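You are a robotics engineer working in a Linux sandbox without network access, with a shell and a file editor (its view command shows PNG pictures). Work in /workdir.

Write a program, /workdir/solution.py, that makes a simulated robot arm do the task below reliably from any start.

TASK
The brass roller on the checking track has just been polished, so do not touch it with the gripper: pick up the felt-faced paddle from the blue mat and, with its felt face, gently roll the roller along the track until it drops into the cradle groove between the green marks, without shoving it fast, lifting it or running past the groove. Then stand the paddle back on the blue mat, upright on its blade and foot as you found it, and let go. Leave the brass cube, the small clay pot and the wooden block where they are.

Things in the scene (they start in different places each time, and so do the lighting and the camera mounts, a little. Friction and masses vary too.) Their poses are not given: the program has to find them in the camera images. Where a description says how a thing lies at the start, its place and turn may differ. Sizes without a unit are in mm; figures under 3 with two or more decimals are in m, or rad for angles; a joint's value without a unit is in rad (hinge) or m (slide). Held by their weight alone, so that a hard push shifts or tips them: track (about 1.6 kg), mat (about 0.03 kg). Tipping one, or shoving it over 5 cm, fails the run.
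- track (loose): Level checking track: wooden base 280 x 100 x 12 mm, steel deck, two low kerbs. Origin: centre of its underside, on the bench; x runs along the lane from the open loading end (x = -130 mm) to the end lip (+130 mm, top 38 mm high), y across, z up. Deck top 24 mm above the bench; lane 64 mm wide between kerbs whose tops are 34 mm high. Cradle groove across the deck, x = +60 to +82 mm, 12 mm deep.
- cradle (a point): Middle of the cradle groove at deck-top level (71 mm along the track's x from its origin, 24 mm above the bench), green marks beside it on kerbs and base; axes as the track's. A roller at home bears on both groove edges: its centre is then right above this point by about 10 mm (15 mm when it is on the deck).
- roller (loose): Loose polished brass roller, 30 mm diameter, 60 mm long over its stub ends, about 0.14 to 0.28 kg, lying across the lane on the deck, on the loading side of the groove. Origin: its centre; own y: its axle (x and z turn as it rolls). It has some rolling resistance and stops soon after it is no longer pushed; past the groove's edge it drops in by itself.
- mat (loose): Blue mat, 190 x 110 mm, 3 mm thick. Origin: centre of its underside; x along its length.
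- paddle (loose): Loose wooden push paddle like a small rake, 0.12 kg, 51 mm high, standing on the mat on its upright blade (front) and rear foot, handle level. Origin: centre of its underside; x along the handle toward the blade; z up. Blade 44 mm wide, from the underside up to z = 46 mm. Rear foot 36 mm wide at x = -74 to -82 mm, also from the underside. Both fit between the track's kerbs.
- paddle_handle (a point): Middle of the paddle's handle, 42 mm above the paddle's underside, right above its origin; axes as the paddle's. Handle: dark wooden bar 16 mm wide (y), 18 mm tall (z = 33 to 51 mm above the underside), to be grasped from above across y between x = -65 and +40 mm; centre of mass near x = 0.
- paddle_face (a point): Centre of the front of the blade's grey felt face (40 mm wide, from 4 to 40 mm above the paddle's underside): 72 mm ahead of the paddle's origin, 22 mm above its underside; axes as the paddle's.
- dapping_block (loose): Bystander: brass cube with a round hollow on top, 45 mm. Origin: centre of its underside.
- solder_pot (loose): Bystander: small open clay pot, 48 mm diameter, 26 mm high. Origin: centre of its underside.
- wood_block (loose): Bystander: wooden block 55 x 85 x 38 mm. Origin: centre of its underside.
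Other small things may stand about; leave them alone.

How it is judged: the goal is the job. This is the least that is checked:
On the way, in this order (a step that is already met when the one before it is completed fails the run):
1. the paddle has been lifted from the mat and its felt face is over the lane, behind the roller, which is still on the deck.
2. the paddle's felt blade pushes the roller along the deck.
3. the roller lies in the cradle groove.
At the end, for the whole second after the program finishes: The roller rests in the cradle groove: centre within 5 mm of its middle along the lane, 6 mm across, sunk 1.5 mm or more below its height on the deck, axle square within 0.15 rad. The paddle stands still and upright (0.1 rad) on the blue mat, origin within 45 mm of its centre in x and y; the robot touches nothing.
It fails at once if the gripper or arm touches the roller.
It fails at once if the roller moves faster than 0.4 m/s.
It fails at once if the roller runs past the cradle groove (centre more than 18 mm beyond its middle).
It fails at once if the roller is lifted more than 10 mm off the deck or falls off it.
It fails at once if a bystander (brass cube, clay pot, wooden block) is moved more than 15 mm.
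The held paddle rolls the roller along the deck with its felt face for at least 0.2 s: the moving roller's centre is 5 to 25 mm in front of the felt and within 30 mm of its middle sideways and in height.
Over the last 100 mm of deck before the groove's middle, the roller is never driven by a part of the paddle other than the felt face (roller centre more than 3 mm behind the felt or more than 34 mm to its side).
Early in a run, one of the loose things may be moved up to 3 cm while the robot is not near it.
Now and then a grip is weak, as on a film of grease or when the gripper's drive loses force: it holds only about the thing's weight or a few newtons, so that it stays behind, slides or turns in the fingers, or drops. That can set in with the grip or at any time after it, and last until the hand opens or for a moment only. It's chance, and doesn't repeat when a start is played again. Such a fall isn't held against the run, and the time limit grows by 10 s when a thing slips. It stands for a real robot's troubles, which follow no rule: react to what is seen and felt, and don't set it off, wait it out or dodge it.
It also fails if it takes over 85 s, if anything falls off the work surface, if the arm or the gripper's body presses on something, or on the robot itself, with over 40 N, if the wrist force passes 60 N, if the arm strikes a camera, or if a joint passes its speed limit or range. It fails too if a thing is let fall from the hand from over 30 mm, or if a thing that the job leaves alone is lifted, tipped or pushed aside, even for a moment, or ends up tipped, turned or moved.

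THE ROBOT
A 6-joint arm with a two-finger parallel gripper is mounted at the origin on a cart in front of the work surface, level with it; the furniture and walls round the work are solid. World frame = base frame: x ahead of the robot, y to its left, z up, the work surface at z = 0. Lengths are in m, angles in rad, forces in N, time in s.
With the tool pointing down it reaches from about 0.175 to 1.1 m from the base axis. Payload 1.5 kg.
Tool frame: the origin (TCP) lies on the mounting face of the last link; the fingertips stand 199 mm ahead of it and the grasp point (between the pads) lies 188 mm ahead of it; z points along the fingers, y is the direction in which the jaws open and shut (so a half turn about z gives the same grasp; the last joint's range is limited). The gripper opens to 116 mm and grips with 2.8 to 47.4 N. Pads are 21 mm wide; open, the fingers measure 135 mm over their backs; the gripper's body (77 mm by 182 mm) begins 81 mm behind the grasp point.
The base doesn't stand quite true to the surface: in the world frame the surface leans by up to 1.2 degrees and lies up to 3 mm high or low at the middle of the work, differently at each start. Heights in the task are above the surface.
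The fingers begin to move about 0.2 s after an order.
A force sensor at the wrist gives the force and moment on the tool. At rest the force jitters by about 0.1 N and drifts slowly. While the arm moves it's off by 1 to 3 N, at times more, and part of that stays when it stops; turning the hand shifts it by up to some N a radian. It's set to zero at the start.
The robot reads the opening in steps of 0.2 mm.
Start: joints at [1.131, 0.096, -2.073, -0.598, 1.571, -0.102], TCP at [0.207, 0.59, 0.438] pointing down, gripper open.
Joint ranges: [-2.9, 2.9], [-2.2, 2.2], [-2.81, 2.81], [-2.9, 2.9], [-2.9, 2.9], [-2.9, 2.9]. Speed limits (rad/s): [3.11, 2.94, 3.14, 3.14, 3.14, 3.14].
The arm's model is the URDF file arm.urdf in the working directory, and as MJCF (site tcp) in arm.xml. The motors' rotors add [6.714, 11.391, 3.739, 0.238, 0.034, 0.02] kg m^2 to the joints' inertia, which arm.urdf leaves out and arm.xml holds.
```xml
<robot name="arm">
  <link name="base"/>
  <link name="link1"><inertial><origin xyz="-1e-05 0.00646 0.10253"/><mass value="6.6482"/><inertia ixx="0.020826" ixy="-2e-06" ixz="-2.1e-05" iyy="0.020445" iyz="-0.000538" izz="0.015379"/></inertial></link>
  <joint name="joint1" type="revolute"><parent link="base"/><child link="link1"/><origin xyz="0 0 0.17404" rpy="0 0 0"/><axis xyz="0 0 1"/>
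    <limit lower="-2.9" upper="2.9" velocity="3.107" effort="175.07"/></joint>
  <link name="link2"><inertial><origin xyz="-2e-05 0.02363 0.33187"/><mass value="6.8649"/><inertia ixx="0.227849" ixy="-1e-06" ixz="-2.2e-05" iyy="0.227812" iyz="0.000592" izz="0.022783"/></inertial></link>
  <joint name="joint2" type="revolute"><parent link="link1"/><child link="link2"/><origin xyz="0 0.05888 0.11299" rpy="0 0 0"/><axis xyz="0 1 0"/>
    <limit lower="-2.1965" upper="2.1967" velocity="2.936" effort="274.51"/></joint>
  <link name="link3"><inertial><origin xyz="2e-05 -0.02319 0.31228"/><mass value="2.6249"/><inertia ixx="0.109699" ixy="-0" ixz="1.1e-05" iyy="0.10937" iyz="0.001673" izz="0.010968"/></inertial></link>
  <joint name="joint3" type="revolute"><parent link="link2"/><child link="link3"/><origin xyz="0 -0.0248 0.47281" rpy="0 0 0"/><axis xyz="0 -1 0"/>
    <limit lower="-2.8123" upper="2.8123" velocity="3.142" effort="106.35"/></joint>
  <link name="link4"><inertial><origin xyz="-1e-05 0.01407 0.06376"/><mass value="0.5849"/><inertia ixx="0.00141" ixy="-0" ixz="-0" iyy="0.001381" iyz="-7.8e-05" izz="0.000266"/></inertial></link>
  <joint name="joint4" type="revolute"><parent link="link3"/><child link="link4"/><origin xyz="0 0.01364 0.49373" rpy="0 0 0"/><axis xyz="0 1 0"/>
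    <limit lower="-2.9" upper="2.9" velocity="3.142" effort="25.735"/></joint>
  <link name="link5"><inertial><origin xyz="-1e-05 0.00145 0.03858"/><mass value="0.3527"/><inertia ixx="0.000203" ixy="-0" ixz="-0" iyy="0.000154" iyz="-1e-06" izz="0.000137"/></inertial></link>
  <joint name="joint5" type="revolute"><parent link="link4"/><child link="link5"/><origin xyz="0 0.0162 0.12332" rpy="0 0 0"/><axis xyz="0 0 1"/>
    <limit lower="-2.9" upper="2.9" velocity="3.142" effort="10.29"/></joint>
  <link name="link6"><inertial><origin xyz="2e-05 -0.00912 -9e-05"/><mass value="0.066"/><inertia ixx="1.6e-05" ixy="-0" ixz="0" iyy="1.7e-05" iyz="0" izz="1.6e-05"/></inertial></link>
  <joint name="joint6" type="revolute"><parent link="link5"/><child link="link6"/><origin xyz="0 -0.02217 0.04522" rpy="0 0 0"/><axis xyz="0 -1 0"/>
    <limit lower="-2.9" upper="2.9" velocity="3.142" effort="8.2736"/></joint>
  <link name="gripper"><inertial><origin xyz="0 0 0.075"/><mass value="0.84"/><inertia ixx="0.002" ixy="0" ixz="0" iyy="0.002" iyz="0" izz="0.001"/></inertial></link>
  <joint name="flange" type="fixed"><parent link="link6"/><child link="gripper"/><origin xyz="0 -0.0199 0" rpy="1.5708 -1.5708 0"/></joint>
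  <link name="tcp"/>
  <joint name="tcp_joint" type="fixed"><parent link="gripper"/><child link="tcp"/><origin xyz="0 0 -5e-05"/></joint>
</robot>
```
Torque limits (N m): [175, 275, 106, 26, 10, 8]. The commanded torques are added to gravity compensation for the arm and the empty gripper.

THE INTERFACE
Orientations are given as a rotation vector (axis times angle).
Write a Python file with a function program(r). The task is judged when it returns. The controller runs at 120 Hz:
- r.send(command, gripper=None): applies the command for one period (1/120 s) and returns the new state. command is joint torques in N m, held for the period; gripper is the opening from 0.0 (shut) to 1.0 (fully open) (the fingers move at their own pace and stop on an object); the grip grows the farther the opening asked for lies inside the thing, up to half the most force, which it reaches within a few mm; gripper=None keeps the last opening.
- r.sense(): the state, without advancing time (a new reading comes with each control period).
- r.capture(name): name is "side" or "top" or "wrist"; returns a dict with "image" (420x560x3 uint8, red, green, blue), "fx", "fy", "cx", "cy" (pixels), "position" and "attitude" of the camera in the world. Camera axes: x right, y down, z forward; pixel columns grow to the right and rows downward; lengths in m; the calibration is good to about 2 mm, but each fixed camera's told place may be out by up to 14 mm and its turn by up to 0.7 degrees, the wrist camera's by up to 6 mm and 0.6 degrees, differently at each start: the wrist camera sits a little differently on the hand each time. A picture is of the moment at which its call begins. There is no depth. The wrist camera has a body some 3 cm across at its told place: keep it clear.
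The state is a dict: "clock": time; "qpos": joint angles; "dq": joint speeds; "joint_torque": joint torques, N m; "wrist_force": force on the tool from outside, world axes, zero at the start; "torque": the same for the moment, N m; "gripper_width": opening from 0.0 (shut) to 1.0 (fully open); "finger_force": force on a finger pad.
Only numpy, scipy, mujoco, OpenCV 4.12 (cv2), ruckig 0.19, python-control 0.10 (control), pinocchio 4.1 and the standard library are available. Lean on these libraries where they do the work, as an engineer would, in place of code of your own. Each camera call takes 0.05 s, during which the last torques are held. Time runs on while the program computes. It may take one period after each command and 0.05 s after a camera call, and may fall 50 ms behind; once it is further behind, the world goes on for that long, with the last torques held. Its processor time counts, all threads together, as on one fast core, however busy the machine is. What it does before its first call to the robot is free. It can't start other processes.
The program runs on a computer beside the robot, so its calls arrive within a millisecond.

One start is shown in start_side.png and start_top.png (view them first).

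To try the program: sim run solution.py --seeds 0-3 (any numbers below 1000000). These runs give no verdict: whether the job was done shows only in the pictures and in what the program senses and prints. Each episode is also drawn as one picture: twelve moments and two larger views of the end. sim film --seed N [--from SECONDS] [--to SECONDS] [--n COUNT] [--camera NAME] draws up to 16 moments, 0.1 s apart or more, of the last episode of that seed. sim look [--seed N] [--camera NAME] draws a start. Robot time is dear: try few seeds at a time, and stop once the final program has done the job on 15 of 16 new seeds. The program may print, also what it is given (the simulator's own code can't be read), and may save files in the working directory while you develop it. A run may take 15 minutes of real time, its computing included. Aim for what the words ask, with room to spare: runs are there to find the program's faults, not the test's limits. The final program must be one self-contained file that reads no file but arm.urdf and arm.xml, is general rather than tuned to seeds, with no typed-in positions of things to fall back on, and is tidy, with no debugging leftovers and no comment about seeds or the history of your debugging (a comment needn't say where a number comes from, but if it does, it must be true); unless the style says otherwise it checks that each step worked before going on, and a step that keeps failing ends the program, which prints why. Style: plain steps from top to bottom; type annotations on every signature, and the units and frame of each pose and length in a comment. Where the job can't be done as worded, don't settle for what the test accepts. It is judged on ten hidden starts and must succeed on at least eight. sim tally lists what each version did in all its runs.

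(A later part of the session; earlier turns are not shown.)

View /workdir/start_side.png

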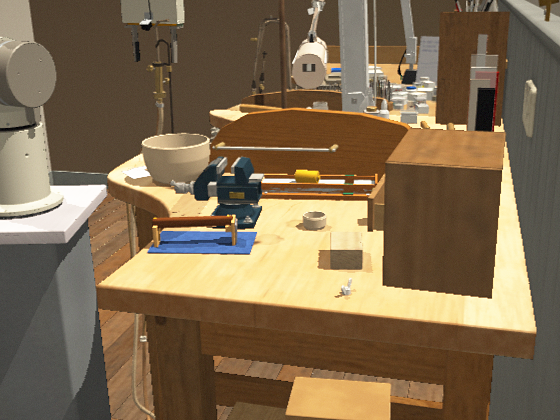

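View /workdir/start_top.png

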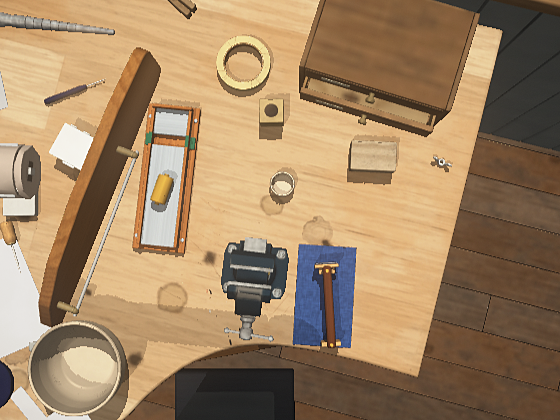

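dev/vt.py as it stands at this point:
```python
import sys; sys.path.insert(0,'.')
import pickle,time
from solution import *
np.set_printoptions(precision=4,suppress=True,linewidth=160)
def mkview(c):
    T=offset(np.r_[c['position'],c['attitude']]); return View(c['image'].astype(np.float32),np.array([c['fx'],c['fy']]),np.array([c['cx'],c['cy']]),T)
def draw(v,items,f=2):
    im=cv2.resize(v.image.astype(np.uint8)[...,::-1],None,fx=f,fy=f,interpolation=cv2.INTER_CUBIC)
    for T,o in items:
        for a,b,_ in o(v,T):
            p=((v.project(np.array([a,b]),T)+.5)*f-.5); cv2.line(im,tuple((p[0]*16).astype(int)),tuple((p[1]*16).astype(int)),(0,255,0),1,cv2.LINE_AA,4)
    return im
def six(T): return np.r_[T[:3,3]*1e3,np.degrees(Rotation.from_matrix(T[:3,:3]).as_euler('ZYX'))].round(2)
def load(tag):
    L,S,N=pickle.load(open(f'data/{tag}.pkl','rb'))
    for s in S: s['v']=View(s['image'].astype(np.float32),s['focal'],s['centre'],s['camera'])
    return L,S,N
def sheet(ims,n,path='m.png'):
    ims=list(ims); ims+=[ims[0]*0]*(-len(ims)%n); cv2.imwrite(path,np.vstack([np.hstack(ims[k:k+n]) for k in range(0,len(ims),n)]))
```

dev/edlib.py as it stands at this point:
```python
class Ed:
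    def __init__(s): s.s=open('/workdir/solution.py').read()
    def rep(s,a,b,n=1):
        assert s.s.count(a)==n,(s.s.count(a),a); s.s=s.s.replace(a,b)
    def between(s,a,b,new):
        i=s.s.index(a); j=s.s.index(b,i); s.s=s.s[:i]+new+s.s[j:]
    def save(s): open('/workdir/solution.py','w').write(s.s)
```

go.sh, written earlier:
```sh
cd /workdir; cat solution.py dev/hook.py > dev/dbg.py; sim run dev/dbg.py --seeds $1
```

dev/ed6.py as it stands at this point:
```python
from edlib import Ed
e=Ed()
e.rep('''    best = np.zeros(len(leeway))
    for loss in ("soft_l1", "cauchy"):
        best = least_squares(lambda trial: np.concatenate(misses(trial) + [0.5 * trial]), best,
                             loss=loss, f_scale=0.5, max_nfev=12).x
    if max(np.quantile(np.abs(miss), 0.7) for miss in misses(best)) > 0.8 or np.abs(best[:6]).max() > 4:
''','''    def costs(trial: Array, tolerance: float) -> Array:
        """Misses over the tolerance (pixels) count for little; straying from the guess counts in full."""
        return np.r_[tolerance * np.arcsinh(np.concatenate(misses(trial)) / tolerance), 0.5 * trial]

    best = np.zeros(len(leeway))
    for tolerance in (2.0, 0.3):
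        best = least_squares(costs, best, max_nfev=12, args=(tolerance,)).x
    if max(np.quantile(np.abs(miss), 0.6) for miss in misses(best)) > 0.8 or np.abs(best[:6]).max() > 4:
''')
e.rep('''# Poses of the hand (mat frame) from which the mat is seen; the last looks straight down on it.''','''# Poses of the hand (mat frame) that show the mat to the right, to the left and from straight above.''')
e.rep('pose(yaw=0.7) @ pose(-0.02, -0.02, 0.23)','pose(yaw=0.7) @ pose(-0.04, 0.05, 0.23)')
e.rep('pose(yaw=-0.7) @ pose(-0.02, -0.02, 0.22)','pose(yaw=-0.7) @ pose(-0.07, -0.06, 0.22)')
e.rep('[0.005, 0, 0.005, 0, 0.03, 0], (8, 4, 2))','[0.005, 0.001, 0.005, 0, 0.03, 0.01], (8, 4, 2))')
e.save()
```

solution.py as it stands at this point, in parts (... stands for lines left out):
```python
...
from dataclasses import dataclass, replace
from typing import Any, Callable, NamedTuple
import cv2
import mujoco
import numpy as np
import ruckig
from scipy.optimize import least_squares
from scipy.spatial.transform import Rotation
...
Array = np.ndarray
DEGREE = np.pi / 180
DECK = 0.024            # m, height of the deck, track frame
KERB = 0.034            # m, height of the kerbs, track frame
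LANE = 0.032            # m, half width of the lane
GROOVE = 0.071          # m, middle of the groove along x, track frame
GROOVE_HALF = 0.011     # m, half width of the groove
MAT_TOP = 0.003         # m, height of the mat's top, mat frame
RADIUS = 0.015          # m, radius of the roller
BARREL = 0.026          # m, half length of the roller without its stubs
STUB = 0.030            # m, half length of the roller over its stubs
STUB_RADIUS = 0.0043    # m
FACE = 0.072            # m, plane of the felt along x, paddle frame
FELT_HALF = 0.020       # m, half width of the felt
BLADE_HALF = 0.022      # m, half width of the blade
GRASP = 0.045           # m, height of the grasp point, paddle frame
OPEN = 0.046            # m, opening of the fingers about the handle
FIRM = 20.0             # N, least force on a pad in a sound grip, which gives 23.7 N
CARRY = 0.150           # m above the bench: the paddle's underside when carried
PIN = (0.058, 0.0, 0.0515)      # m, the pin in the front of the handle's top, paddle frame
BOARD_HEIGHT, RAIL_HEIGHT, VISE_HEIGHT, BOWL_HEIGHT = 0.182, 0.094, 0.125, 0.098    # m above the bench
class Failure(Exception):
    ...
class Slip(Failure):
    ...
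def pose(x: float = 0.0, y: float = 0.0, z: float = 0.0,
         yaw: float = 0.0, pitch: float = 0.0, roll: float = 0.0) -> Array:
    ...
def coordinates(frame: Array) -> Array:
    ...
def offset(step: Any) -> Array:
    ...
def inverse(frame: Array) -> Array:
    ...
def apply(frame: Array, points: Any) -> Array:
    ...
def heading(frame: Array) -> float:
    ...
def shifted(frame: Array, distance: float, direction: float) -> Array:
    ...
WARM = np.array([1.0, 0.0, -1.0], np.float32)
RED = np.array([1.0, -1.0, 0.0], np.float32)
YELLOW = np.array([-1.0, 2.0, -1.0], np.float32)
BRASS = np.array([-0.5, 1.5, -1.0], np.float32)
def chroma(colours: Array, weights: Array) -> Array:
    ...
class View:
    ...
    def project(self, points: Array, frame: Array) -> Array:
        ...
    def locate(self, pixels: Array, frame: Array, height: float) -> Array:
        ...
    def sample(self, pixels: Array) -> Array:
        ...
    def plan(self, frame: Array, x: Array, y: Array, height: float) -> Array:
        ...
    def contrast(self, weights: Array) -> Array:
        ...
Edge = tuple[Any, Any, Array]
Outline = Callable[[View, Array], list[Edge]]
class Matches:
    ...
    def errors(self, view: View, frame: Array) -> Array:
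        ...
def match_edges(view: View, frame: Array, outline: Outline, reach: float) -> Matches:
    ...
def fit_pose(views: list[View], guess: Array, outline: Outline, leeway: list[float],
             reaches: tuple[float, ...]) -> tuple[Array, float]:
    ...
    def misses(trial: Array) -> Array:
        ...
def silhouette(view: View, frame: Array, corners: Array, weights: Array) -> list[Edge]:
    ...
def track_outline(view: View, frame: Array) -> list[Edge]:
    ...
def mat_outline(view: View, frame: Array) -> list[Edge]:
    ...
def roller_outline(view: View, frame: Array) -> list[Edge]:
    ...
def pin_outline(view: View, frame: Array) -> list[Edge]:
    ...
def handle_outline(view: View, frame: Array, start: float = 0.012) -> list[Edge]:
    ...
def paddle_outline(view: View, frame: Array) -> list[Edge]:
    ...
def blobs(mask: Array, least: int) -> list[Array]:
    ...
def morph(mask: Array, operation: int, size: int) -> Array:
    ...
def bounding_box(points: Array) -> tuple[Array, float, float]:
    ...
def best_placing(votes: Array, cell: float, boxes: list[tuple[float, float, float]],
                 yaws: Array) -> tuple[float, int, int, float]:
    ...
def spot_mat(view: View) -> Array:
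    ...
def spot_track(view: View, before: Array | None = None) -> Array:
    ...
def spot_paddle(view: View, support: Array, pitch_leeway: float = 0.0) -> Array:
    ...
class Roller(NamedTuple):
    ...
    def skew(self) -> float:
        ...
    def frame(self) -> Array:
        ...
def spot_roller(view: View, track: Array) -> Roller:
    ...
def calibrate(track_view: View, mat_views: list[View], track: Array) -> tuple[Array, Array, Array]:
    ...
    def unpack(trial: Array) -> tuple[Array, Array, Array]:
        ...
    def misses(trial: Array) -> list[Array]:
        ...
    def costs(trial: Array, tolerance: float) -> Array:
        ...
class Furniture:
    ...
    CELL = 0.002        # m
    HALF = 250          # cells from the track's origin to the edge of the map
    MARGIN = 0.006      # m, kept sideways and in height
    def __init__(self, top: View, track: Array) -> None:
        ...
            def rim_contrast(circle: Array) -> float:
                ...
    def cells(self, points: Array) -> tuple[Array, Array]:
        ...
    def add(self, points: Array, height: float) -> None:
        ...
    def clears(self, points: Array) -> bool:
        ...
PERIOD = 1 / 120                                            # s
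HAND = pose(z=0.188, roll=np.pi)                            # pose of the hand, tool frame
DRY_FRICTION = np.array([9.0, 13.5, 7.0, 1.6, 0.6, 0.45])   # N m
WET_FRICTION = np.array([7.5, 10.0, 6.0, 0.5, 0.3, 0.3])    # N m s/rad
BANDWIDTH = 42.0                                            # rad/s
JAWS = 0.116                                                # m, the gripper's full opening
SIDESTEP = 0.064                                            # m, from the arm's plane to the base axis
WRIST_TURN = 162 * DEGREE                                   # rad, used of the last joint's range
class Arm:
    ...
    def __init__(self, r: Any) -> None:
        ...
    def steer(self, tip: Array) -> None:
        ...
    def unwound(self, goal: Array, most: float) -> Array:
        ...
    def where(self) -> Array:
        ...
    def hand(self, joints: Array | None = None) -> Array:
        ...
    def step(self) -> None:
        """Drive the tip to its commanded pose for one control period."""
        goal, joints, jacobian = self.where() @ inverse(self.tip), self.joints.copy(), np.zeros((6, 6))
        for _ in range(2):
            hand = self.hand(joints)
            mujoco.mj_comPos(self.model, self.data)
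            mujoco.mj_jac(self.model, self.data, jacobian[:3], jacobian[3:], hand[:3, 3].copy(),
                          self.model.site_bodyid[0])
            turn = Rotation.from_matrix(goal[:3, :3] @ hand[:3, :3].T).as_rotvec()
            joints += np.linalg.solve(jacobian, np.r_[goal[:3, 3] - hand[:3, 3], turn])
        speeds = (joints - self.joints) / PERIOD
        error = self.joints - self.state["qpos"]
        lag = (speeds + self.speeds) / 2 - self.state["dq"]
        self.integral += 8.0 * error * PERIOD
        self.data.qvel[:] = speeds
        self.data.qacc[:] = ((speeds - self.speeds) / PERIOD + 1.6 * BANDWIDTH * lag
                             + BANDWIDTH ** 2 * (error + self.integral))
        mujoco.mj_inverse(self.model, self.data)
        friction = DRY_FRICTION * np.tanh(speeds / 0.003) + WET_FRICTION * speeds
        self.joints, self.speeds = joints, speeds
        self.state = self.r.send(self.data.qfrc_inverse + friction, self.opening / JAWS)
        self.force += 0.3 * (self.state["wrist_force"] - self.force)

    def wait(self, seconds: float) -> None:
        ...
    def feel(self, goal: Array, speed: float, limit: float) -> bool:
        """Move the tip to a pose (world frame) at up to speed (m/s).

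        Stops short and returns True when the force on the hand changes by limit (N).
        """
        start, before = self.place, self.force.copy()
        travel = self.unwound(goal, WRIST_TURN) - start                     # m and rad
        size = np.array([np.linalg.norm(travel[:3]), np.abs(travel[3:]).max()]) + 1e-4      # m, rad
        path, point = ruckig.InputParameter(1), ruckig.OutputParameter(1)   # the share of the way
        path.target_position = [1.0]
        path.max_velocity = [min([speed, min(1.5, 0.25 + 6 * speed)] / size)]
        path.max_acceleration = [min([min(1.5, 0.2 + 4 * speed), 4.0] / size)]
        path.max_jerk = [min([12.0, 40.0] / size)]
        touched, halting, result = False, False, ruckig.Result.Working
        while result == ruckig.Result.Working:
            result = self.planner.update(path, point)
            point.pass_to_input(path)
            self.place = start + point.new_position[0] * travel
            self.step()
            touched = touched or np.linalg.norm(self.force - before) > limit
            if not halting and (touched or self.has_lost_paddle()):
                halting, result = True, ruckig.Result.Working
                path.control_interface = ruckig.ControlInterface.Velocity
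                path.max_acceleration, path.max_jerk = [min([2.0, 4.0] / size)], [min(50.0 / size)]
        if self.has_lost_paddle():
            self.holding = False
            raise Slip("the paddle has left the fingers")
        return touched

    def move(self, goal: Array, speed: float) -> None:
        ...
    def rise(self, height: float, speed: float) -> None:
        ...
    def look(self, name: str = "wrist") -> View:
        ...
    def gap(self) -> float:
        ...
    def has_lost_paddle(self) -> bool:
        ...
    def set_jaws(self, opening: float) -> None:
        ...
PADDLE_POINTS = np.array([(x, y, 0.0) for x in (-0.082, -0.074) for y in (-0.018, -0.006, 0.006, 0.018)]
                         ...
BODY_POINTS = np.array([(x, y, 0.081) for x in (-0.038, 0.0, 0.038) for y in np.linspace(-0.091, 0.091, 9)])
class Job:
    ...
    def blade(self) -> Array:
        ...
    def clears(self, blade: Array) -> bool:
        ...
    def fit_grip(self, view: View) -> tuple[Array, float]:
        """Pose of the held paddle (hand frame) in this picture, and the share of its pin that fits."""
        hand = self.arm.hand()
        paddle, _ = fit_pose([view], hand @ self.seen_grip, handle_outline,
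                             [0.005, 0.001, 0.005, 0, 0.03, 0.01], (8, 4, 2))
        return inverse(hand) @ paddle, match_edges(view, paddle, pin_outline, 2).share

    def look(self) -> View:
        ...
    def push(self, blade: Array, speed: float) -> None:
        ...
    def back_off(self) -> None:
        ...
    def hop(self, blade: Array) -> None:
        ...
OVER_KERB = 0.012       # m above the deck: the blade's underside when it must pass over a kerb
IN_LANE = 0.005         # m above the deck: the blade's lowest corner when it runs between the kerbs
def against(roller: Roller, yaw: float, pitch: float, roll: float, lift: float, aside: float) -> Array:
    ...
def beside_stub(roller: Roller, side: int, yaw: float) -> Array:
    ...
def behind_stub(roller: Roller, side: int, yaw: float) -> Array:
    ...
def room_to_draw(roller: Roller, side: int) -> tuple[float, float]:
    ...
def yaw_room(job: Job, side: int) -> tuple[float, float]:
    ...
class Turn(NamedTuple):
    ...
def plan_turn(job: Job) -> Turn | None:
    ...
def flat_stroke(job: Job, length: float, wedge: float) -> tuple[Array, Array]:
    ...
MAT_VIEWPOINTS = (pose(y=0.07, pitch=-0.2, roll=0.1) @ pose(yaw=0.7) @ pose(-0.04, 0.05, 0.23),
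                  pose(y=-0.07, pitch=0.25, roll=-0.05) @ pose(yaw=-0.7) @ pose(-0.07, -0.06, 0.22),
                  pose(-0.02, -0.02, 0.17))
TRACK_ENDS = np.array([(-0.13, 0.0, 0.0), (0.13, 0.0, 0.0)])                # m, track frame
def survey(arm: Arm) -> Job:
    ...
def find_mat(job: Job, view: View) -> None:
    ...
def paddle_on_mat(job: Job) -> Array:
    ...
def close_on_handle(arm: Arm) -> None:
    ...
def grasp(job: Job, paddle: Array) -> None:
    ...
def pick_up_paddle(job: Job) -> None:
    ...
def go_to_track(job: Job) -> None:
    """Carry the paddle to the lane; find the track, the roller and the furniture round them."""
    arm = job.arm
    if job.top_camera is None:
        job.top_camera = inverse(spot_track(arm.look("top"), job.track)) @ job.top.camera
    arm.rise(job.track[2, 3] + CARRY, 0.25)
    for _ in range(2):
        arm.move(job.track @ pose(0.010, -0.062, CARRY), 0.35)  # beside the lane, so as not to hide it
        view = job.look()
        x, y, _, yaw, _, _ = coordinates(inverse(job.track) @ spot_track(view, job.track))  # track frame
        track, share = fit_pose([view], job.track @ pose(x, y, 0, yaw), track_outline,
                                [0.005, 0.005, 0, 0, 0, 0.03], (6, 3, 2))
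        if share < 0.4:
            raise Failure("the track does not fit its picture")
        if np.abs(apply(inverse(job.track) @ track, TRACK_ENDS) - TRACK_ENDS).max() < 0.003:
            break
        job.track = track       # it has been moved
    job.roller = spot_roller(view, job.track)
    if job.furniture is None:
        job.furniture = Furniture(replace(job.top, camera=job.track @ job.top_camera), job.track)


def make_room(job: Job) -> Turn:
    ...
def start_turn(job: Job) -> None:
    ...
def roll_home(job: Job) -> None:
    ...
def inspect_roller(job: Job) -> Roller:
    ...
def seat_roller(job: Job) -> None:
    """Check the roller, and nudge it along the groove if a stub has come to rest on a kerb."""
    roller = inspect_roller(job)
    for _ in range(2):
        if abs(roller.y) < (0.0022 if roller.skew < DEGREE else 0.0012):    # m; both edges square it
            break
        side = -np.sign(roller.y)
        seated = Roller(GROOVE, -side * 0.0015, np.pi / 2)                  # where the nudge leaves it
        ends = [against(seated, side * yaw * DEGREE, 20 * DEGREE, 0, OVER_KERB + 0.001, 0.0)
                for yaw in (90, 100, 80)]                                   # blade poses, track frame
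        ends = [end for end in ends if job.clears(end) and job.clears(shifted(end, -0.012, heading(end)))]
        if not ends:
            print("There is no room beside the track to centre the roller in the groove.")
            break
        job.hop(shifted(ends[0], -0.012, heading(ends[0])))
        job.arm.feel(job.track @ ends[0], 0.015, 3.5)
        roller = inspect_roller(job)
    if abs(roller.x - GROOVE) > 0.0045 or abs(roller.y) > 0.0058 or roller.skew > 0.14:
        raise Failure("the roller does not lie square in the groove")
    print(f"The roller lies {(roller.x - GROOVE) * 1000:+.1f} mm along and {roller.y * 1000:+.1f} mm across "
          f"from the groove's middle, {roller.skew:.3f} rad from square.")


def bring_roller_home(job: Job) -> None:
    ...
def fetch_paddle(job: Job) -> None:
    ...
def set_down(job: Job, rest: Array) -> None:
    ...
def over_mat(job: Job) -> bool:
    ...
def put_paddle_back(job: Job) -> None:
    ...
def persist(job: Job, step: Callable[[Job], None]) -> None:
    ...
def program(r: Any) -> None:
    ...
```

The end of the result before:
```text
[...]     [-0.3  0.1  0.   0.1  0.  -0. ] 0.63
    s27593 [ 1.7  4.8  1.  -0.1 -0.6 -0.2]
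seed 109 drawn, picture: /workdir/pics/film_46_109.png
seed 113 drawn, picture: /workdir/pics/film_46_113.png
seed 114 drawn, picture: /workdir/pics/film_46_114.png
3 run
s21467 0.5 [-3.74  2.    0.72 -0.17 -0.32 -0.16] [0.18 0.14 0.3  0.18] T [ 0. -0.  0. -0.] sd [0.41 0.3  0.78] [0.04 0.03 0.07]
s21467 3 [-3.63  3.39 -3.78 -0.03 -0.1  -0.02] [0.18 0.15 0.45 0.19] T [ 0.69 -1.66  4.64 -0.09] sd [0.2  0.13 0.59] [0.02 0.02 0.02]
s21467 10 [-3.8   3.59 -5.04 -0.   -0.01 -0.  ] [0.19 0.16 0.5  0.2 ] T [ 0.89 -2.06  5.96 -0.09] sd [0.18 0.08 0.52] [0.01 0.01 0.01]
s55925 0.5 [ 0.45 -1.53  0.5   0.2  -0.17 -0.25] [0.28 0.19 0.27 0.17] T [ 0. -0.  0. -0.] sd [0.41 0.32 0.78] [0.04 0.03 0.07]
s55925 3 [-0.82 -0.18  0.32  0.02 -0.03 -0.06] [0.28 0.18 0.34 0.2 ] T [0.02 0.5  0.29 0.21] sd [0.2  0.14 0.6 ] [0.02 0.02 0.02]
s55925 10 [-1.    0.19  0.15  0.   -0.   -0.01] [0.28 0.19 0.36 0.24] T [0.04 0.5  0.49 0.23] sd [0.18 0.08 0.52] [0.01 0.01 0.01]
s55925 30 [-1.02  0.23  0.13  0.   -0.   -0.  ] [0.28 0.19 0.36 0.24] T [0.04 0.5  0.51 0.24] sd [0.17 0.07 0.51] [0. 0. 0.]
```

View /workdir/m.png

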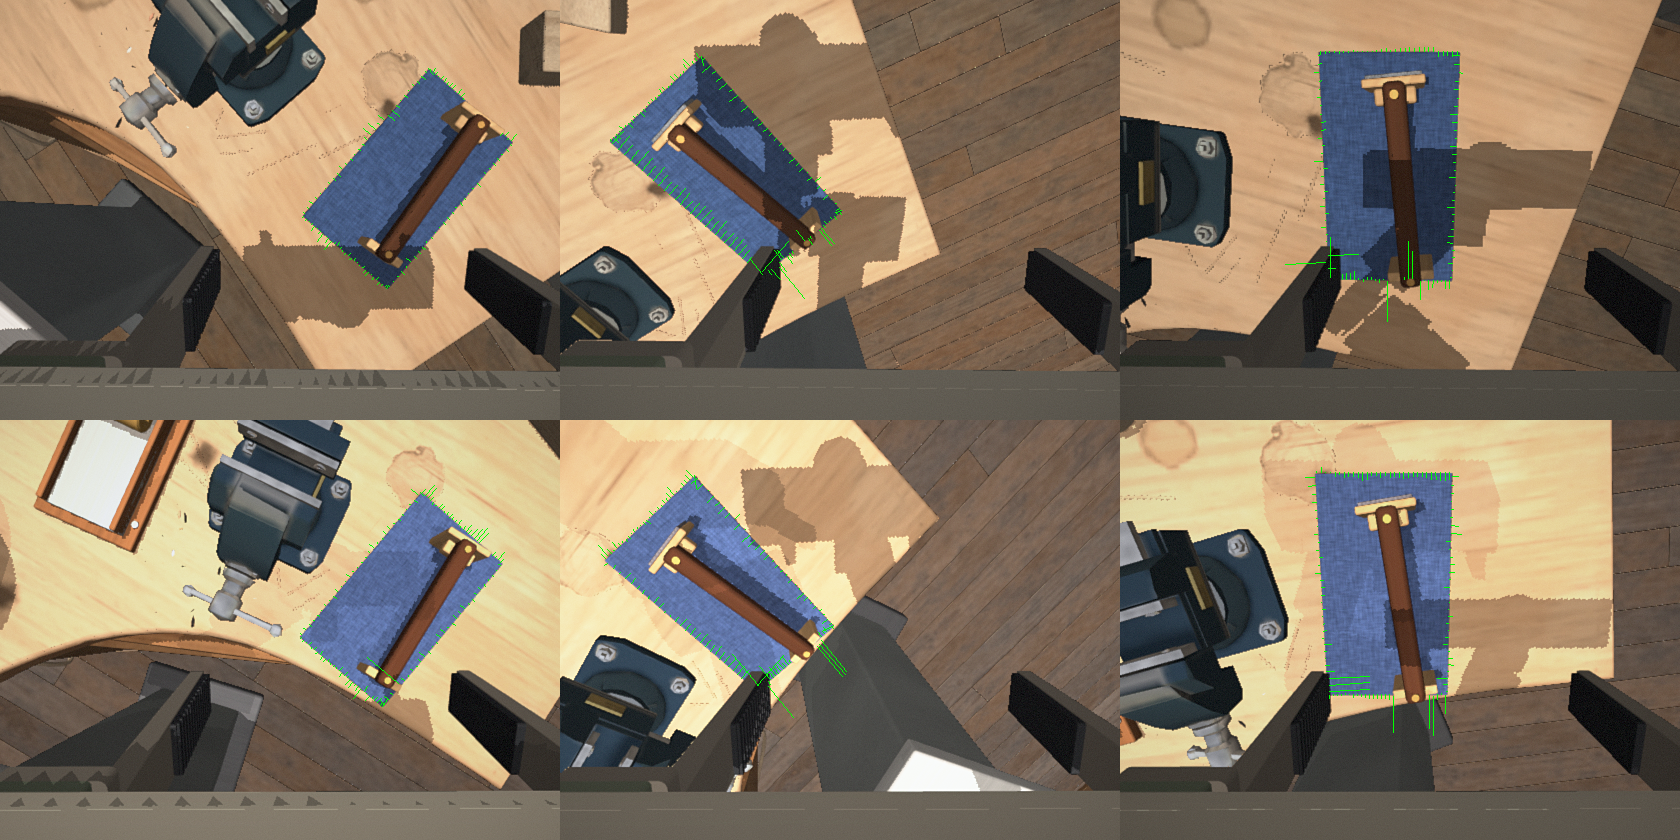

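```bash
cd /workdir && python - <<'E'
import sys; sys.path.insert(0,'dev')
from vt import *
for tag in 's27593 s21467 s55925 r84455 r1228 r7575 r98534'.split():
    L,S,N=load(tag); v=abs(L[:,7:13]); k=v.argmax(0); print(tag,v.max(0).round(2),L[k,0].round(1),'place',L[k[v.max(0).argmax()],21:27].round(2),'err',abs(L[:,1:7]).max(0).round(4))
E
```

```text
s27593 [1.54 1.01 0.72 1.29 0.66 2.95] [4.1 3.  3.9 2.9 5.3 4.1] place [ 0.39 -0.15  0.22  0.49 -0.15 -0.04] err [0.0004 0.0002 0.0003 0.0008 0.0018 0.0034]
s21467 [1.34 0.96 0.69 1.21 0.65 2.68] [1.8 2.9 5.7 2.9 5.2 4.2] place [ 0.44 -0.17  0.22  0.42 -0.15 -0.04] err [0.0005 0.0002 0.0002 0.0011 0.0016 0.0036]
s55925 [1.49 1.03 0.83 1.31 0.62 2.16] [1.9 3.  3.9 2.9 5.  4. ] place [ 0.41 -0.11  0.22  0.16 -0.14 -0.03] err [0.0005 0.0002 0.0002 0.0008 0.001  0.0037]
r84455 [1.33 0.93 0.95 1.83 0.8  2.67] [ 1.8  2.9 21.7 21.7 33.6  4.1] place [ 0.45 -0.16  0.22  0.35 -0.15 -0.04] err [0.0008 0.0008 0.0005 0.0014 0.0065 0.0114]
r1228 [1.25 0.9  0.66 1.08 0.65 2.39] [ 1.8  3.1  5.9 30.1  5.4  4.3] place [ 0.56 -0.18  0.22  0.64 -0.15 -0.04] err [0.0007 0.0008 0.0005 0.0015 0.006  0.0116]
r7575 [1.42 0.97 0.97 1.43 0.67 2.56] [ 1.8  2.9 18.6 22.2  5.2  4.1] place [ 0.44 -0.14  0.22  0.38 -0.15 -0.04] err [0.0007 0.0008 0.0007 0.0022 0.006  0.0116]
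r98534 [1.27 0.9  0.89 1.4  0.64 2.13] [ 1.8  3.   4.  46.5  5.2  4.2] place [ 0.45 -0.16  0.22  0.14 -0.15 -0.04] err [0.0007 0.0007 0.0006 0.0025 0.0061 0.0101]
```

```bash
cd /workdir && cat > dev/ed7.py <<'E'
from edlib import Ed
e=Ed()
e.rep('''        path.max_velocity = [min([speed, min(1.5, 0.25 + 6 * speed)] / size)]
''','''        swing = 1.0 * min(np.hypot(*start[:2]), np.hypot(*goal[:2, 3]))     # m/s for 1 rad/s of the base
        path.max_velocity = [min([min(speed, swing), min(1.3, 0.25 + 6 * speed)] / size)]
''')
e.rep('swing = 1.0 * min(np.hypot(*start[:2]), np.hypot(*goal[:2, 3]))     #','swing = min(np.hypot(*start[:2]), np.hypot(*goal[:2, 3]))           #')
e.rep('''    for _ in range(2):
        if abs(roller.y) <''','''    for short in (0.0012, 0.0):                                             # m, of the lane's middle
        if abs(roller.y) <''')
e.rep('Roller(GROOVE, -side * 0.0015, np.pi / 2)                  # where','Roller(GROOVE, -side * short, np.pi / 2)                   # where')
e.rep('ends[0], 0.015, 3.5)','ends[0], 0.015, 5.0)')
e.save()
E
python dev/ed7.py; sh dev/go.sh 113,114; tail -n 12 data/r27593.txt; cat data/r55925.txt; python - <<'E'
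import sys; sys.path.insert(0,'dev')
from vt import *
L,S,N=load('r27593'); T=N['track']
for l in L[::8]:
    p=six(inverse(T)@pose(*l[21:27]))
    if p[3]>70 and p[2]<38: print(l[0].round(2),(l[13:16]@T[:3,:3]).round(1),p)
for tag in ('r27593','r55925'): L,S,N=load(tag); print(six(N['grip'])); G=np.array(N['g']); print(G[np.argsort(-abs(G[:,2]))[:4]])
E
```

```text
seed 113: ran (61.03 s, 0.07 s of it while the program computed)
  peaks (forces smoothed over 0.04 s; joint_speed as a share of its limit): {'wrist_N': 2.63, 'joint_speed': 0.76}
  printed:
    The roller lies -1.9 mm along and -2.4 mm across from the groove's middle, 0.055 rad from square.
    Done: the roller is in the cradle and the paddle stands on the mat.
    r27593 survey@0 pick_up_paddle@8 go_to_track@12 start_turn@13 make_room@13 roll_home@23 seat_roller@36 put_paddle_back@54 set_down@56
    mount [ 1.6  4.8  1.1 -0.1 -0.6 -0.2] grip dev [0.072 0.7   0.8  ] share 1.0 lat 12.5
seed 114: ran (28.07 s, 0.15 s of it while the program computed)
  peaks (forces smoothed over 0.04 s; joint_speed as a share of its limit): {'wrist_N': 5.17, 'joint_speed': 0.57}
  printed:
    The roller lies -0.9 mm along and +0.4 mm across from the groove's middle, 0.001 rad from square.
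    Done: the roller is in the cradle and the paddle stands on the mat.
    r55925 survey@0 pick_up_paddle@8 go_to_track@12 roll_home@13 seat_roller@20 put_paddle_back@21 set_down@23
    mount [ 0.6 -1.5  0.4  0.2 -0.2 -0.3] grip dev [0.031 0.618 0.9  ] share 1.0 lat 0.3
seed 113 drawn, picture: /workdir/pics/film_48_113.png
seed 114 drawn, picture: /workdir/pics/film_48_114.png
2 run
27.8 [-52.9  -1.5  29.  -17.8  33.    0. ] R -21.6 -4.1 58.0 rel [20.2  7.1 25. ] F [-0.2 -0.2 -1. ]
28.9 [-44.1  -1.   29.  -12.   20.    0. ] R -18.0 -4.0 62.7 rel [21.2  2.6 18.4] F [-0.2 -0.2 -1.3]
29.8 [-40.4  -0.6  29.   -7.3  20.   -0. ] R -14.7 -3.9 66.8 rel [20.9 -0.  18.2] F [-0.1 -0.2 -1. ]
30.7 [-37.2  -0.3  29.   -3.2  20.    0. ] R -11.7 -4.1 70.4 rel [20.7 -2.4 18.2] F [ 0.2 -0.1 -1.2]
31.7 [-29.2   0.   29.    0.   20.   -0. ] R -5.0 -4.5 76.1 rel [19.4 -4.5 17.7] F [-0.  -0.2 -1. ]
32.3 [-20.5   0.   29.   -0.   20.   -0. ] R 2.5 -5.0 80.1 rel [18.2 -5.  17.2] F [-0.  -0.1 -1. ]
34.6 [13.3 -0.  29.   0.   0.  -0. ] R 29.7 -6.1 86.9 rel [16.5 -6.1 10. ] F [ 0.3 -0.3 -1.1]
36.0 [43.4  0.  29.   0.   0.  -0. ] R 61.0 -6.6 89.1 rel [17.7 -6.6 10. ] F [-0.1 -0.  -1.2]
36.4 [48.6 -0.  29.   0.   0.  -0. ] R 68.9 -4.5 87.4 rel [20.3 -4.5  7.1] F [-0.  -0.1 -1.2]
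36.4 >> seat_roller
54.0 >> put_paddle_back
55.9 >> set_down
0.0 >> survey
7.6 >> pick_up_paddle
11.7 >> go_to_track
13.2 >> roll_home
16.7 [-12.5  -0.   29.   -0.    0.   -0. ] R 5.8 -0.2 -89.8 rel [18.2 -0.2 10. ] F [-0.2 -0.2 -1.4]
18.3 [20.7 -0.  29.  -0.   0.  -0. ] R 38.9 0.0 -89.7 rel [18.3  0.  10. ] F [-0.3 -0.1 -1.4]
19.6 [46.9  0.  29.   0.   0.  -0. ] R 69.9 0.3 -89.9 rel [23.1  0.3  6.3] F [-0.2 -0.3 -1.2]
19.6 >> seat_roller
21.0 >> put_paddle_back
22.9 >> set_down
41.53 [-0.4  0.1 -1.6] [ 78.4  -43.19  37.01 100.    20.     0.  ]
41.6 [-0.5 -0.3 -1.1] [ 78.38 -43.06  37.   100.    20.     0.  ]
41.67 [ 0.1  0.4 -0.9] [ 78.23 -42.18  37.   100.    20.     0.  ]
41.73 [-0.1  0.5 -1.5] [ 78.05 -41.2   37.   100.    20.     0.  ]
41.8 [-0.2  0.1 -1.1] [ 77.88 -40.23  37.   100.    20.     0.  ]
41.87 [-0.1 -0.2 -0.8] [ 77.71 -39.25  37.   100.    20.     0.  ]
41.93 [-0.3 -0.3 -1.4] [ 77.54 -38.27  37.   100.    20.     0.  ]
42.0 [-0.5 -0.1 -1.4] [ 77.36 -37.3   37.   100.    20.     0.  ]
42.07 [-0.2 -0.3 -1.2] [ 77.19 -36.32  37.   100.    20.     0.  ]
42.13 [ 0.   0.1 -1.6] [ 77.02 -35.34  37.   100.    20.     0.  ]
42.2 [-0.  -0.  -1.3] [ 76.85 -34.37  37.   100.    20.     0.  ]
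42.27 [-0.1 -0.2 -1.2] [ 76.68 -33.39  37.   100.    20.     0.  ]
42.33 [-0.2 -0.6 -1.2] [ 76.5  -32.41  37.   100.    20.     0.  ]
42.4 [-0.2 -0.6 -1.2] [ 76.35 -31.52  37.   100.    20.     0.  ]
42.47 [-0.1 -0.5 -1. ] [ 76.32 -31.38  37.   100.    20.     0.  ]
42.53 [ 0.   0.8 -1.2] [ 76.47 -32.24  37.   100.    20.     0.  ]
42.6 [ 0.3 -0.4 -1.9] [ 76.84 -34.3   37.   100.    20.     0.  ]
42.67 [ 0.1 -0.2 -1.1] [ 77.01 -35.29  37.   100.    20.     0.  ]
42.73 [ 0.1  0.7 -1.4] [ 77.01 -35.31  37.14 100.    20.     0.  ]
49.55 [-0.4 -0.1 -2. ] [ 78.4  -41.99  37.85 100.    20.     0.  ]
49.62 [-0.1 -0.2 -1.4] [ 78.4  -41.99  37.   100.    20.     0.  ]
49.68 [-0.1  0.  -1.3] [ 78.37 -41.79  37.   100.    20.     0.  ]
49.75 [-0.2 -0.3 -0.9] [ 78.2  -40.86  37.   100.    20.     0.  ]
49.82 [-0.1  0.5 -1. ] [ 78.03 -39.88  37.   100.    20.     0.  ]
49.88 [-0.1  0.6 -1.1] [ 77.86 -38.91  37.   100.    20.     0.  ]
49.95 [ 0.   0.2 -1.3] [ 77.69 -37.93  37.   100.    20.     0.  ]
50.02 [-0.1  0.3 -1.2] [ 77.52 -36.95  37.   100.    20.     0.  ]
50.08 [-0.4  0.2 -0.6] [ 77.34 -35.98  37.   100.    20.     0.  ]
50.15 [ 0.2 -0.1 -1.2] [ 77.17 -35.    37.   100.    20.     0.  ]
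50.22 [ 0.1  0.4 -1.1] [ 77.   -34.02  37.   100.    20.     0.  ]
50.28 [-0.   0.1 -1.4] [ 76.83 -33.05  37.   100.    20.     0.  ]
50.35 [ 0.1  0.1 -1.4] [ 76.65 -32.07  37.   100.    20.     0.  ]
50.42 [ 0.  -0.6 -1.3] [ 76.48 -31.09  37.   100.    20.     0.  ]
50.48 [ 0.4 -0.  -1. ] [ 76.33 -30.25  37.   100.    20.     0.  ]
50.55 [-0.1 -0.5 -1.1] [ 76.32 -30.2   37.   100.    20.     0.  ]
50.62 [-0.6  0.2 -0.6] [ 76.51 -31.27  37.   100.    20.     0.  ]
50.68 [-0.4 -0.1 -1.1] [ 76.87 -33.31  37.   100.    20.     0.  ]
50.75 [-0.4 -0.1 -1.2] [ 77.01 -34.1   37.   100.    20.     0.  ]
50.82 [-0.4  0.4 -2.2] [ 77.01 -34.11  37.25 100.    20.     0.  ]
[  0.02  -0.53 -45.05  -0.3   -0.02   0.02]
[[10.3667  0.2109  2.1012 -1.9     1.    ]
 [55.8917 -0.0685 -0.7     0.      1.    ]
 [17.625   0.011   0.6079 -0.3     1.    ]
 [17.2583  0.0117  0.5454 -0.5     1.    ]]
[ -0.07   0.15 -45.01  -0.21   0.01  -0.01]
[[10.35    0.4012  2.5456 -2.5     1.    ]
 [21.0083  0.0161  0.6178  0.9     1.    ]
 [20.8417  0.0157  0.5434  0.8     1.    ]
 [19.55    0.0308  0.4328  0.1     1.    ]]
```

```bash
cd /workdir && cat > dev/t33.py <<'E'
from vt import *
for tag in 'r27593 r55925 r20009 r12883 r7575 r1228 r36886'.split():
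    L,S,N=load(tag); H=[s for s in S if 'seen' in s]; s=H[0]; G=s['grip']; o=[]
    for lw in ([0.005,0,0.005,0,0.03,0],[0.005,.001,0.005,0,0.03,.01]):
        for s in H[:3]:
            P,sh=fit_pose([s['v']],s['hand']@G,handle_outline,lw,(8,4,2)); o.append(((apply(inverse(s['hand'])@P,PIN)-apply(G,PIN))*1e3).round(1))
    print(tag,*o)
L,S,N=load('r27593'); ims=[]
for s in S:
    if s['t']>36.3 and 'track' in s and s['t']<55:
        T=s['track']
        try: R=spot_roller(s['v'],T)
        except Failure: continue
        print(s['t'],np.round([R.x*1e3,R.y*1e3,R.yaw/DEGREE],1),six(inverse(T)@s['hand']))
        ims.append(draw(s['v'],[(T,track_outline),(T@R.frame(),roller_outline)],3)[:600,620:1270])
sheet(ims,3)
E
python dev/t33.py
```

View /workdir/m.png

```text
r27593 [ 0.  -0.   0.3] [ 0.  -0.   0.2] [ 0.  -0.   0.2] [0.  0.3 2. ] [0.  0.3 2.1] [0.  0.2 1.8]
r55925 [ 0.  -0.   0.4] [ 0.1 -0.   0.5] [ 0.  -0.   0.4] [0.2 0.3 2.5] [0.2 0.3 2.7] [0.2 0.3 2.7]
r20009 [ 0.  -0.   0.3] [ 0.  0. -0.] [0.1 0.  0.2] [0.1 0.3 2.1] [0.1 0.3 2.2] [0.2 0.3 2.3]
r12883 [0.  0.  0.2] [  0.3   0.  -12.9] [0.1 0.  0.3] [0.1 0.2 1.6] [  0.4   0.2 -11.4] [0.1 0.2 1.6]
r7575 [ 0.  -0.   0.2] [0.  0.  0.3] [ 0.  -0.   0.3] [0.1 0.2 1.6] [0.1 0.2 1.5] [0.1 0.2 1.6]
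r1228 [0.  0.  0.3] [0.  0.  0.4] [0.  0.  0.4] [0.  0.1 1. ] [0.  0.1 1.1] [0.  0.1 1.1]
r36886 [ 0.  -0.   0.2] [-0.  -0.   0.1] [ 0.  -0.   0.2] [0.  0.1 0.7] [-0.   0.1  0.8] [0.  0.2 1.1]
36.4083 [68.9 -4.5 87.4] [-23.42   0.62  74.05   0.29   0.02  -0.  ]
37.7 [69.1 -4.2 87.1] [-27.05 -20.94 139.95   0.29   0.02  -0.15]
37.8667 [69.1 -4.3 87.2] [-27.06 -20.94 139.95   0.29   0.02  -0.15]
40.1917 [ 68.9 -13.8  85.1] [ 86.98 -94.75 193.02 100.28  20.01   0.07]
45.25 [69.2 -2.9 86.9] [-26.98 -20.54 171.04   0.33   0.02  -0.03]
45.9417 [69.1 -3.  87.1] [-26.95 -20.57 140.13   0.38   0.01  -0.03]
48.2667 [ 68.8 -13.8  86.6] [ 86.98 -93.55 193.02 100.28  20.01   0.08]
53.325 [69.1 -2.1 86.8] [-26.98 -20.54 171.04   0.33   0.02  -0.03]
54.0167 [69.1 -2.4 86.8] [-26.95 -20.57 140.13   0.38   0.01  -0.03]
```

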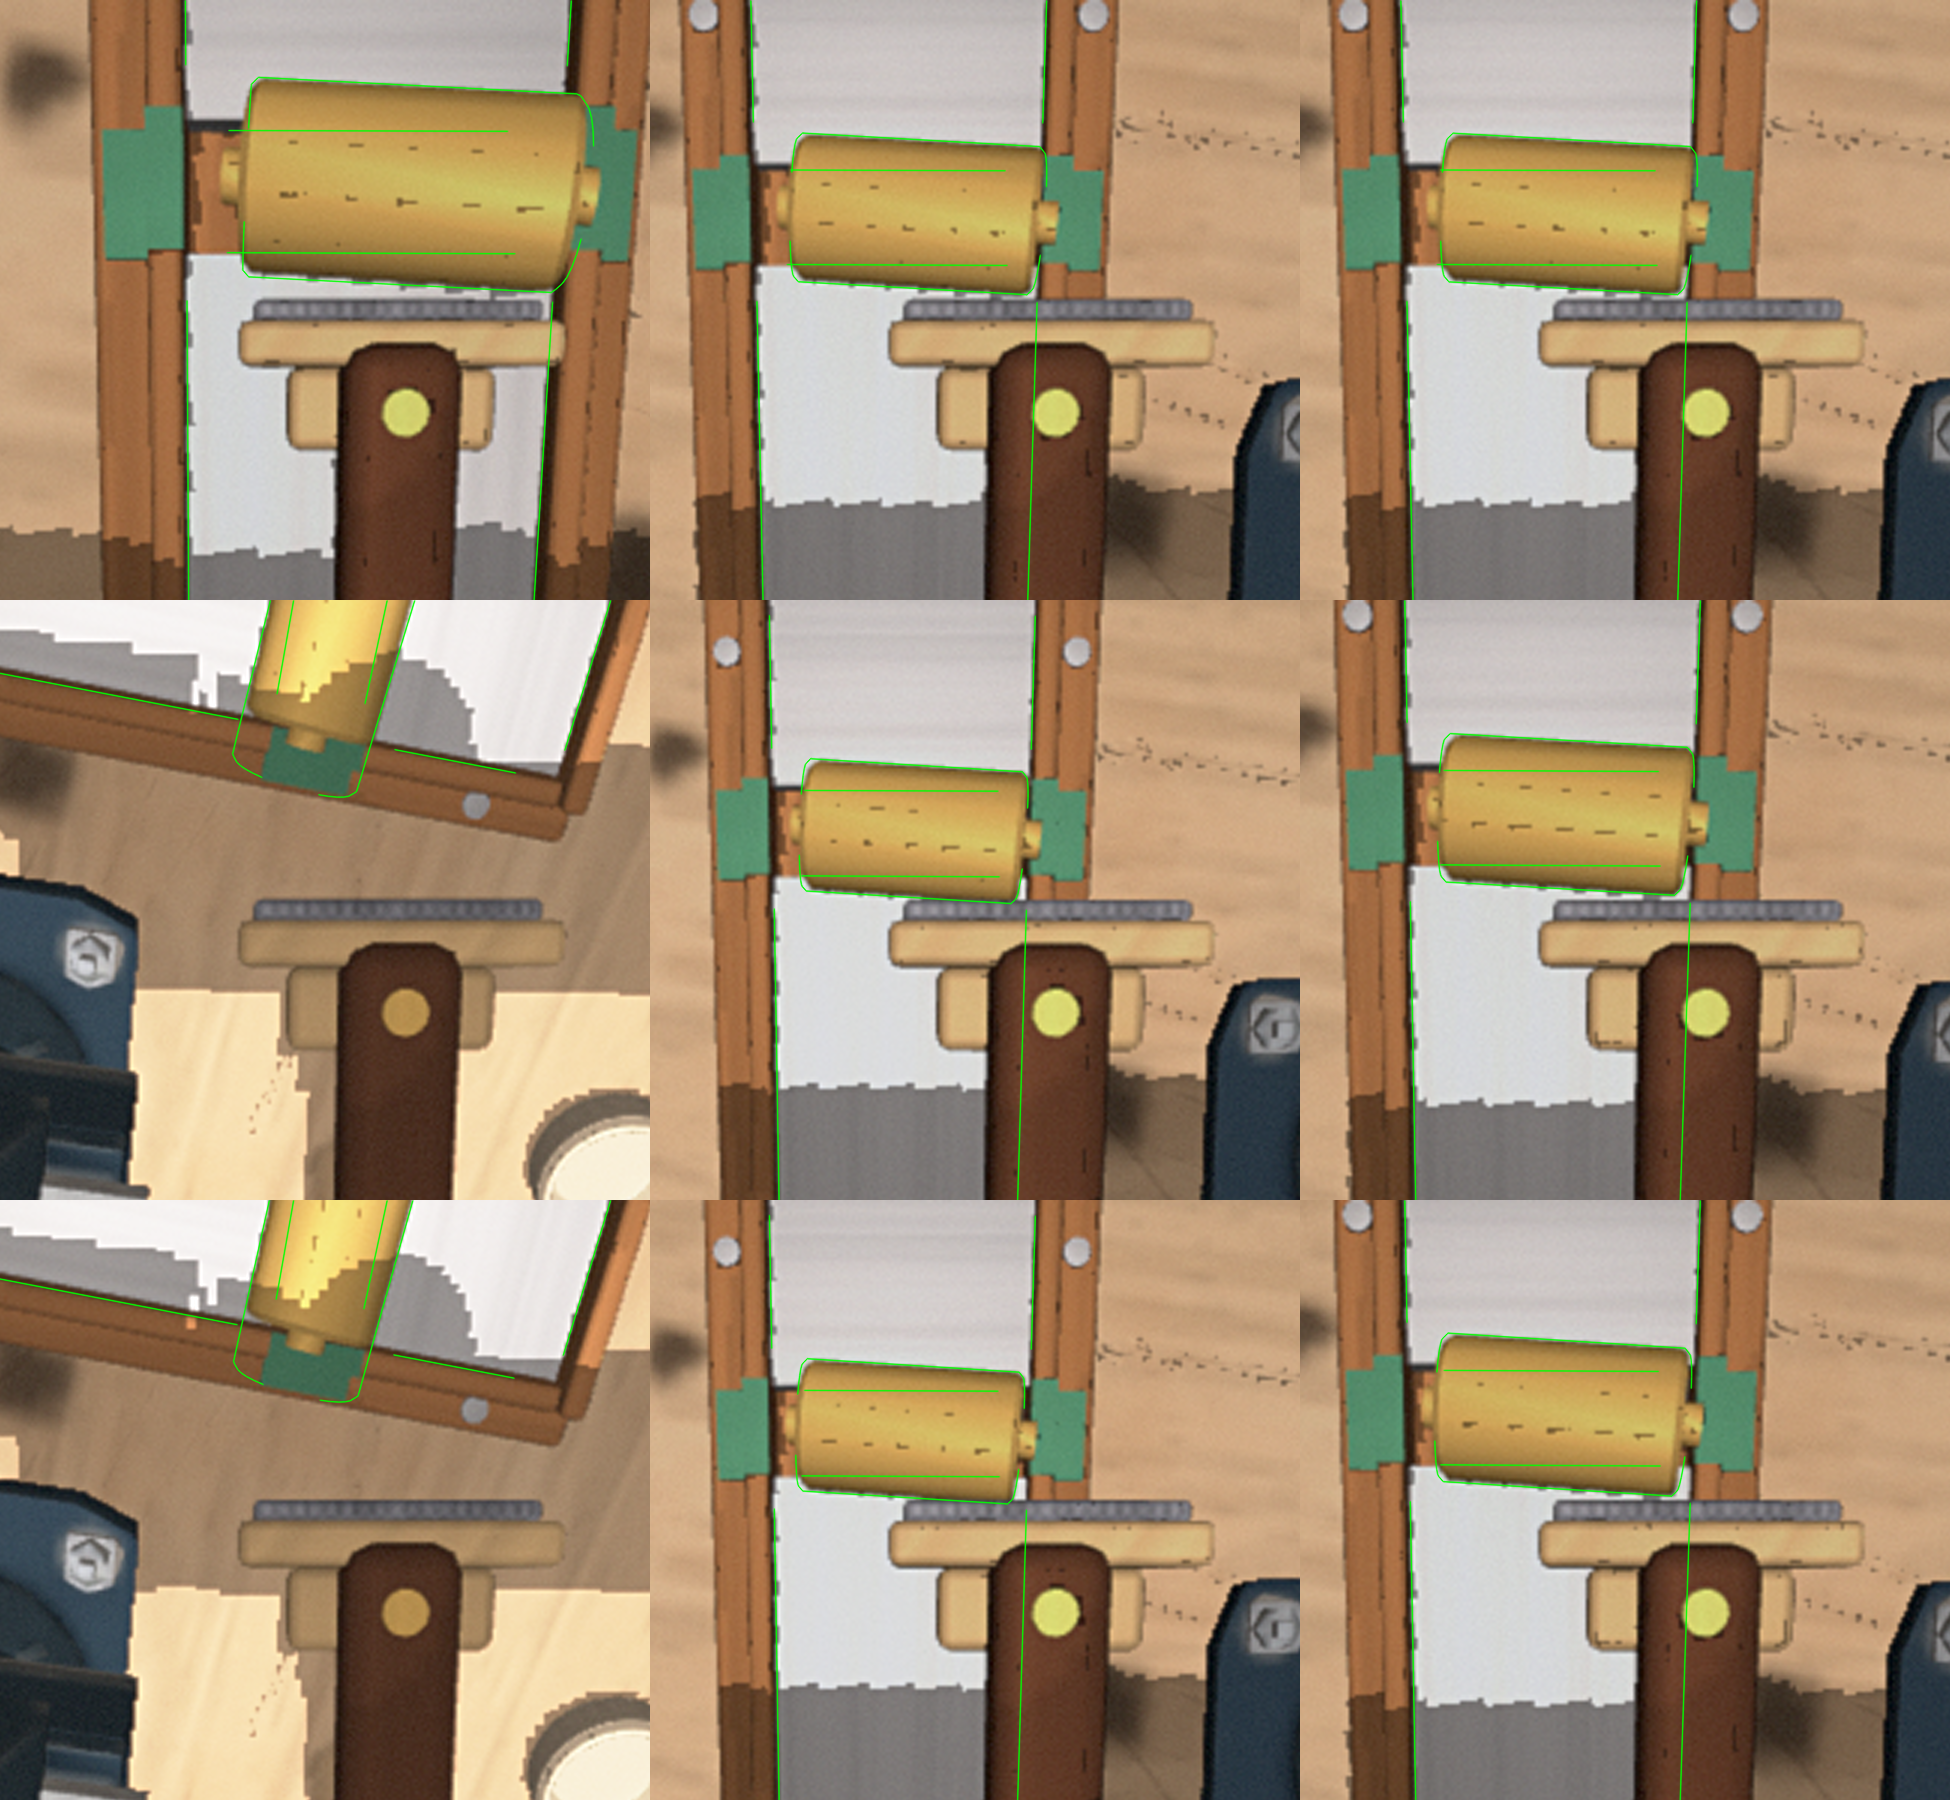

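```bash
cd /workdir && cat > dev/ed8.py <<'E'
from edlib import Ed
e=Ed()
e.rep('[0.005, 0.001, 0.005, 0, 0.03, 0.01], (8, 4, 2))','[0.005, 0, 0.005, 0, 0.03, 0], (8, 4, 2))')
e.rep('''    roller = inspect_roller(job)
    for short in (0.0012, 0.0):                                             # m, of the lane's middle
''','''    roller, aim = inspect_roller(job), 0.0                                  # aim: m along y, track frame
    for _ in range(2):
''')
e.between('        seated = Roller(GROOVE','        ends = [end for end','''        ends = [against(Roller(GROOVE, aim, np.pi / 2), side * yaw * DEGREE, 20 * DEGREE, 0, OVER_KERB, 0.0)
                for yaw in (90, 100, 80)]                                   # blade poses, track frame
''')
e.rep('''5.0)
        roller = inspect_roller(job)
''','''5.0)
        roller = inspect_roller(job)
        aim = np.clip(-roller.y, -0.0025, 0.0025)                           # makes up for a shortfall
''')
e.save()
E
python dev/ed8.py; awk 'length>112{print FNR": "length}' solution.py; python -m pyflakes solution.py; sed -n '/^def seat_roller/,/^def bring/p' solution.py; sim run solution.py --seeds 113,109
```

```text
def seat_roller(job: Job) -> None:
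    """Check the roller, and nudge it along the groove if a stub has come to rest on a kerb."""
    roller, aim = inspect_roller(job), 0.0                                  # aim: m along y, track frame
    for _ in range(2):
        if abs(roller.y) < (0.0022 if roller.skew < DEGREE else 0.0012):    # m; both edges square it
            break
        side = -np.sign(roller.y)
        ends = [against(Roller(GROOVE, aim, np.pi / 2), side * yaw * DEGREE, 20 * DEGREE, 0, OVER_KERB, 0.0)
                for yaw in (90, 100, 80)]                                   # blade poses, track frame
        ends = [end for end in ends if job.clears(end) and job.clears(shifted(end, -0.012, heading(end)))]
        if not ends:
            print("There is no room beside the track to centre the roller in the groove.")
            break
        job.hop(shifted(ends[0], -0.012, heading(ends[0])))
        job.arm.feel(job.track @ ends[0], 0.015, 5.0)
        roller = inspect_roller(job)
        aim = np.clip(-roller.y, -0.0025, 0.0025)                           # makes up for a shortfall
    if abs(roller.x - GROOVE) > 0.0045 or abs(roller.y) > 0.0058 or roller.skew > 0.14:
        raise Failure("the roller does not lie square in the groove")
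    print(f"The roller lies {(roller.x - GROOVE) * 1000:+.1f} mm along and {roller.y * 1000:+.1f} mm across "
          f"from the groove's middle, {roller.skew:.3f} rad from square.")


def bring_roller_home(job: Job) -> None:
seed 113: ran (60.98 s, 0.08 s of it while the program computed)
  peaks (forces smoothed over 0.04 s; joint_speed as a share of its limit): {'wrist_N': 3.9, 'joint_speed': 0.76}
  printed:
    The roller lies -0.9 mm along and -0.5 mm across from the groove's middle, 0.001 rad from square.
    Done: the roller is in the cradle and the paddle stands on the mat.
seed 109: ran (28.97 s, 0.07 s of it while the program computed)
  peaks (forces smoothed over 0.04 s; joint_speed as a share of its limit): {'wrist_N': 2.96, 'joint_speed': 0.8}
  printed:
    The roller lies -1.1 mm along and +0.1 mm across from the groove's middle, 0.002 rad from square.
    Done: the roller is in the cradle and the paddle stands on the mat.
seed 109 drawn, picture: /workdir/pics/film_50_109.png
seed 113 drawn, picture: /workdir/pics/film_50_113.png
2 run
```

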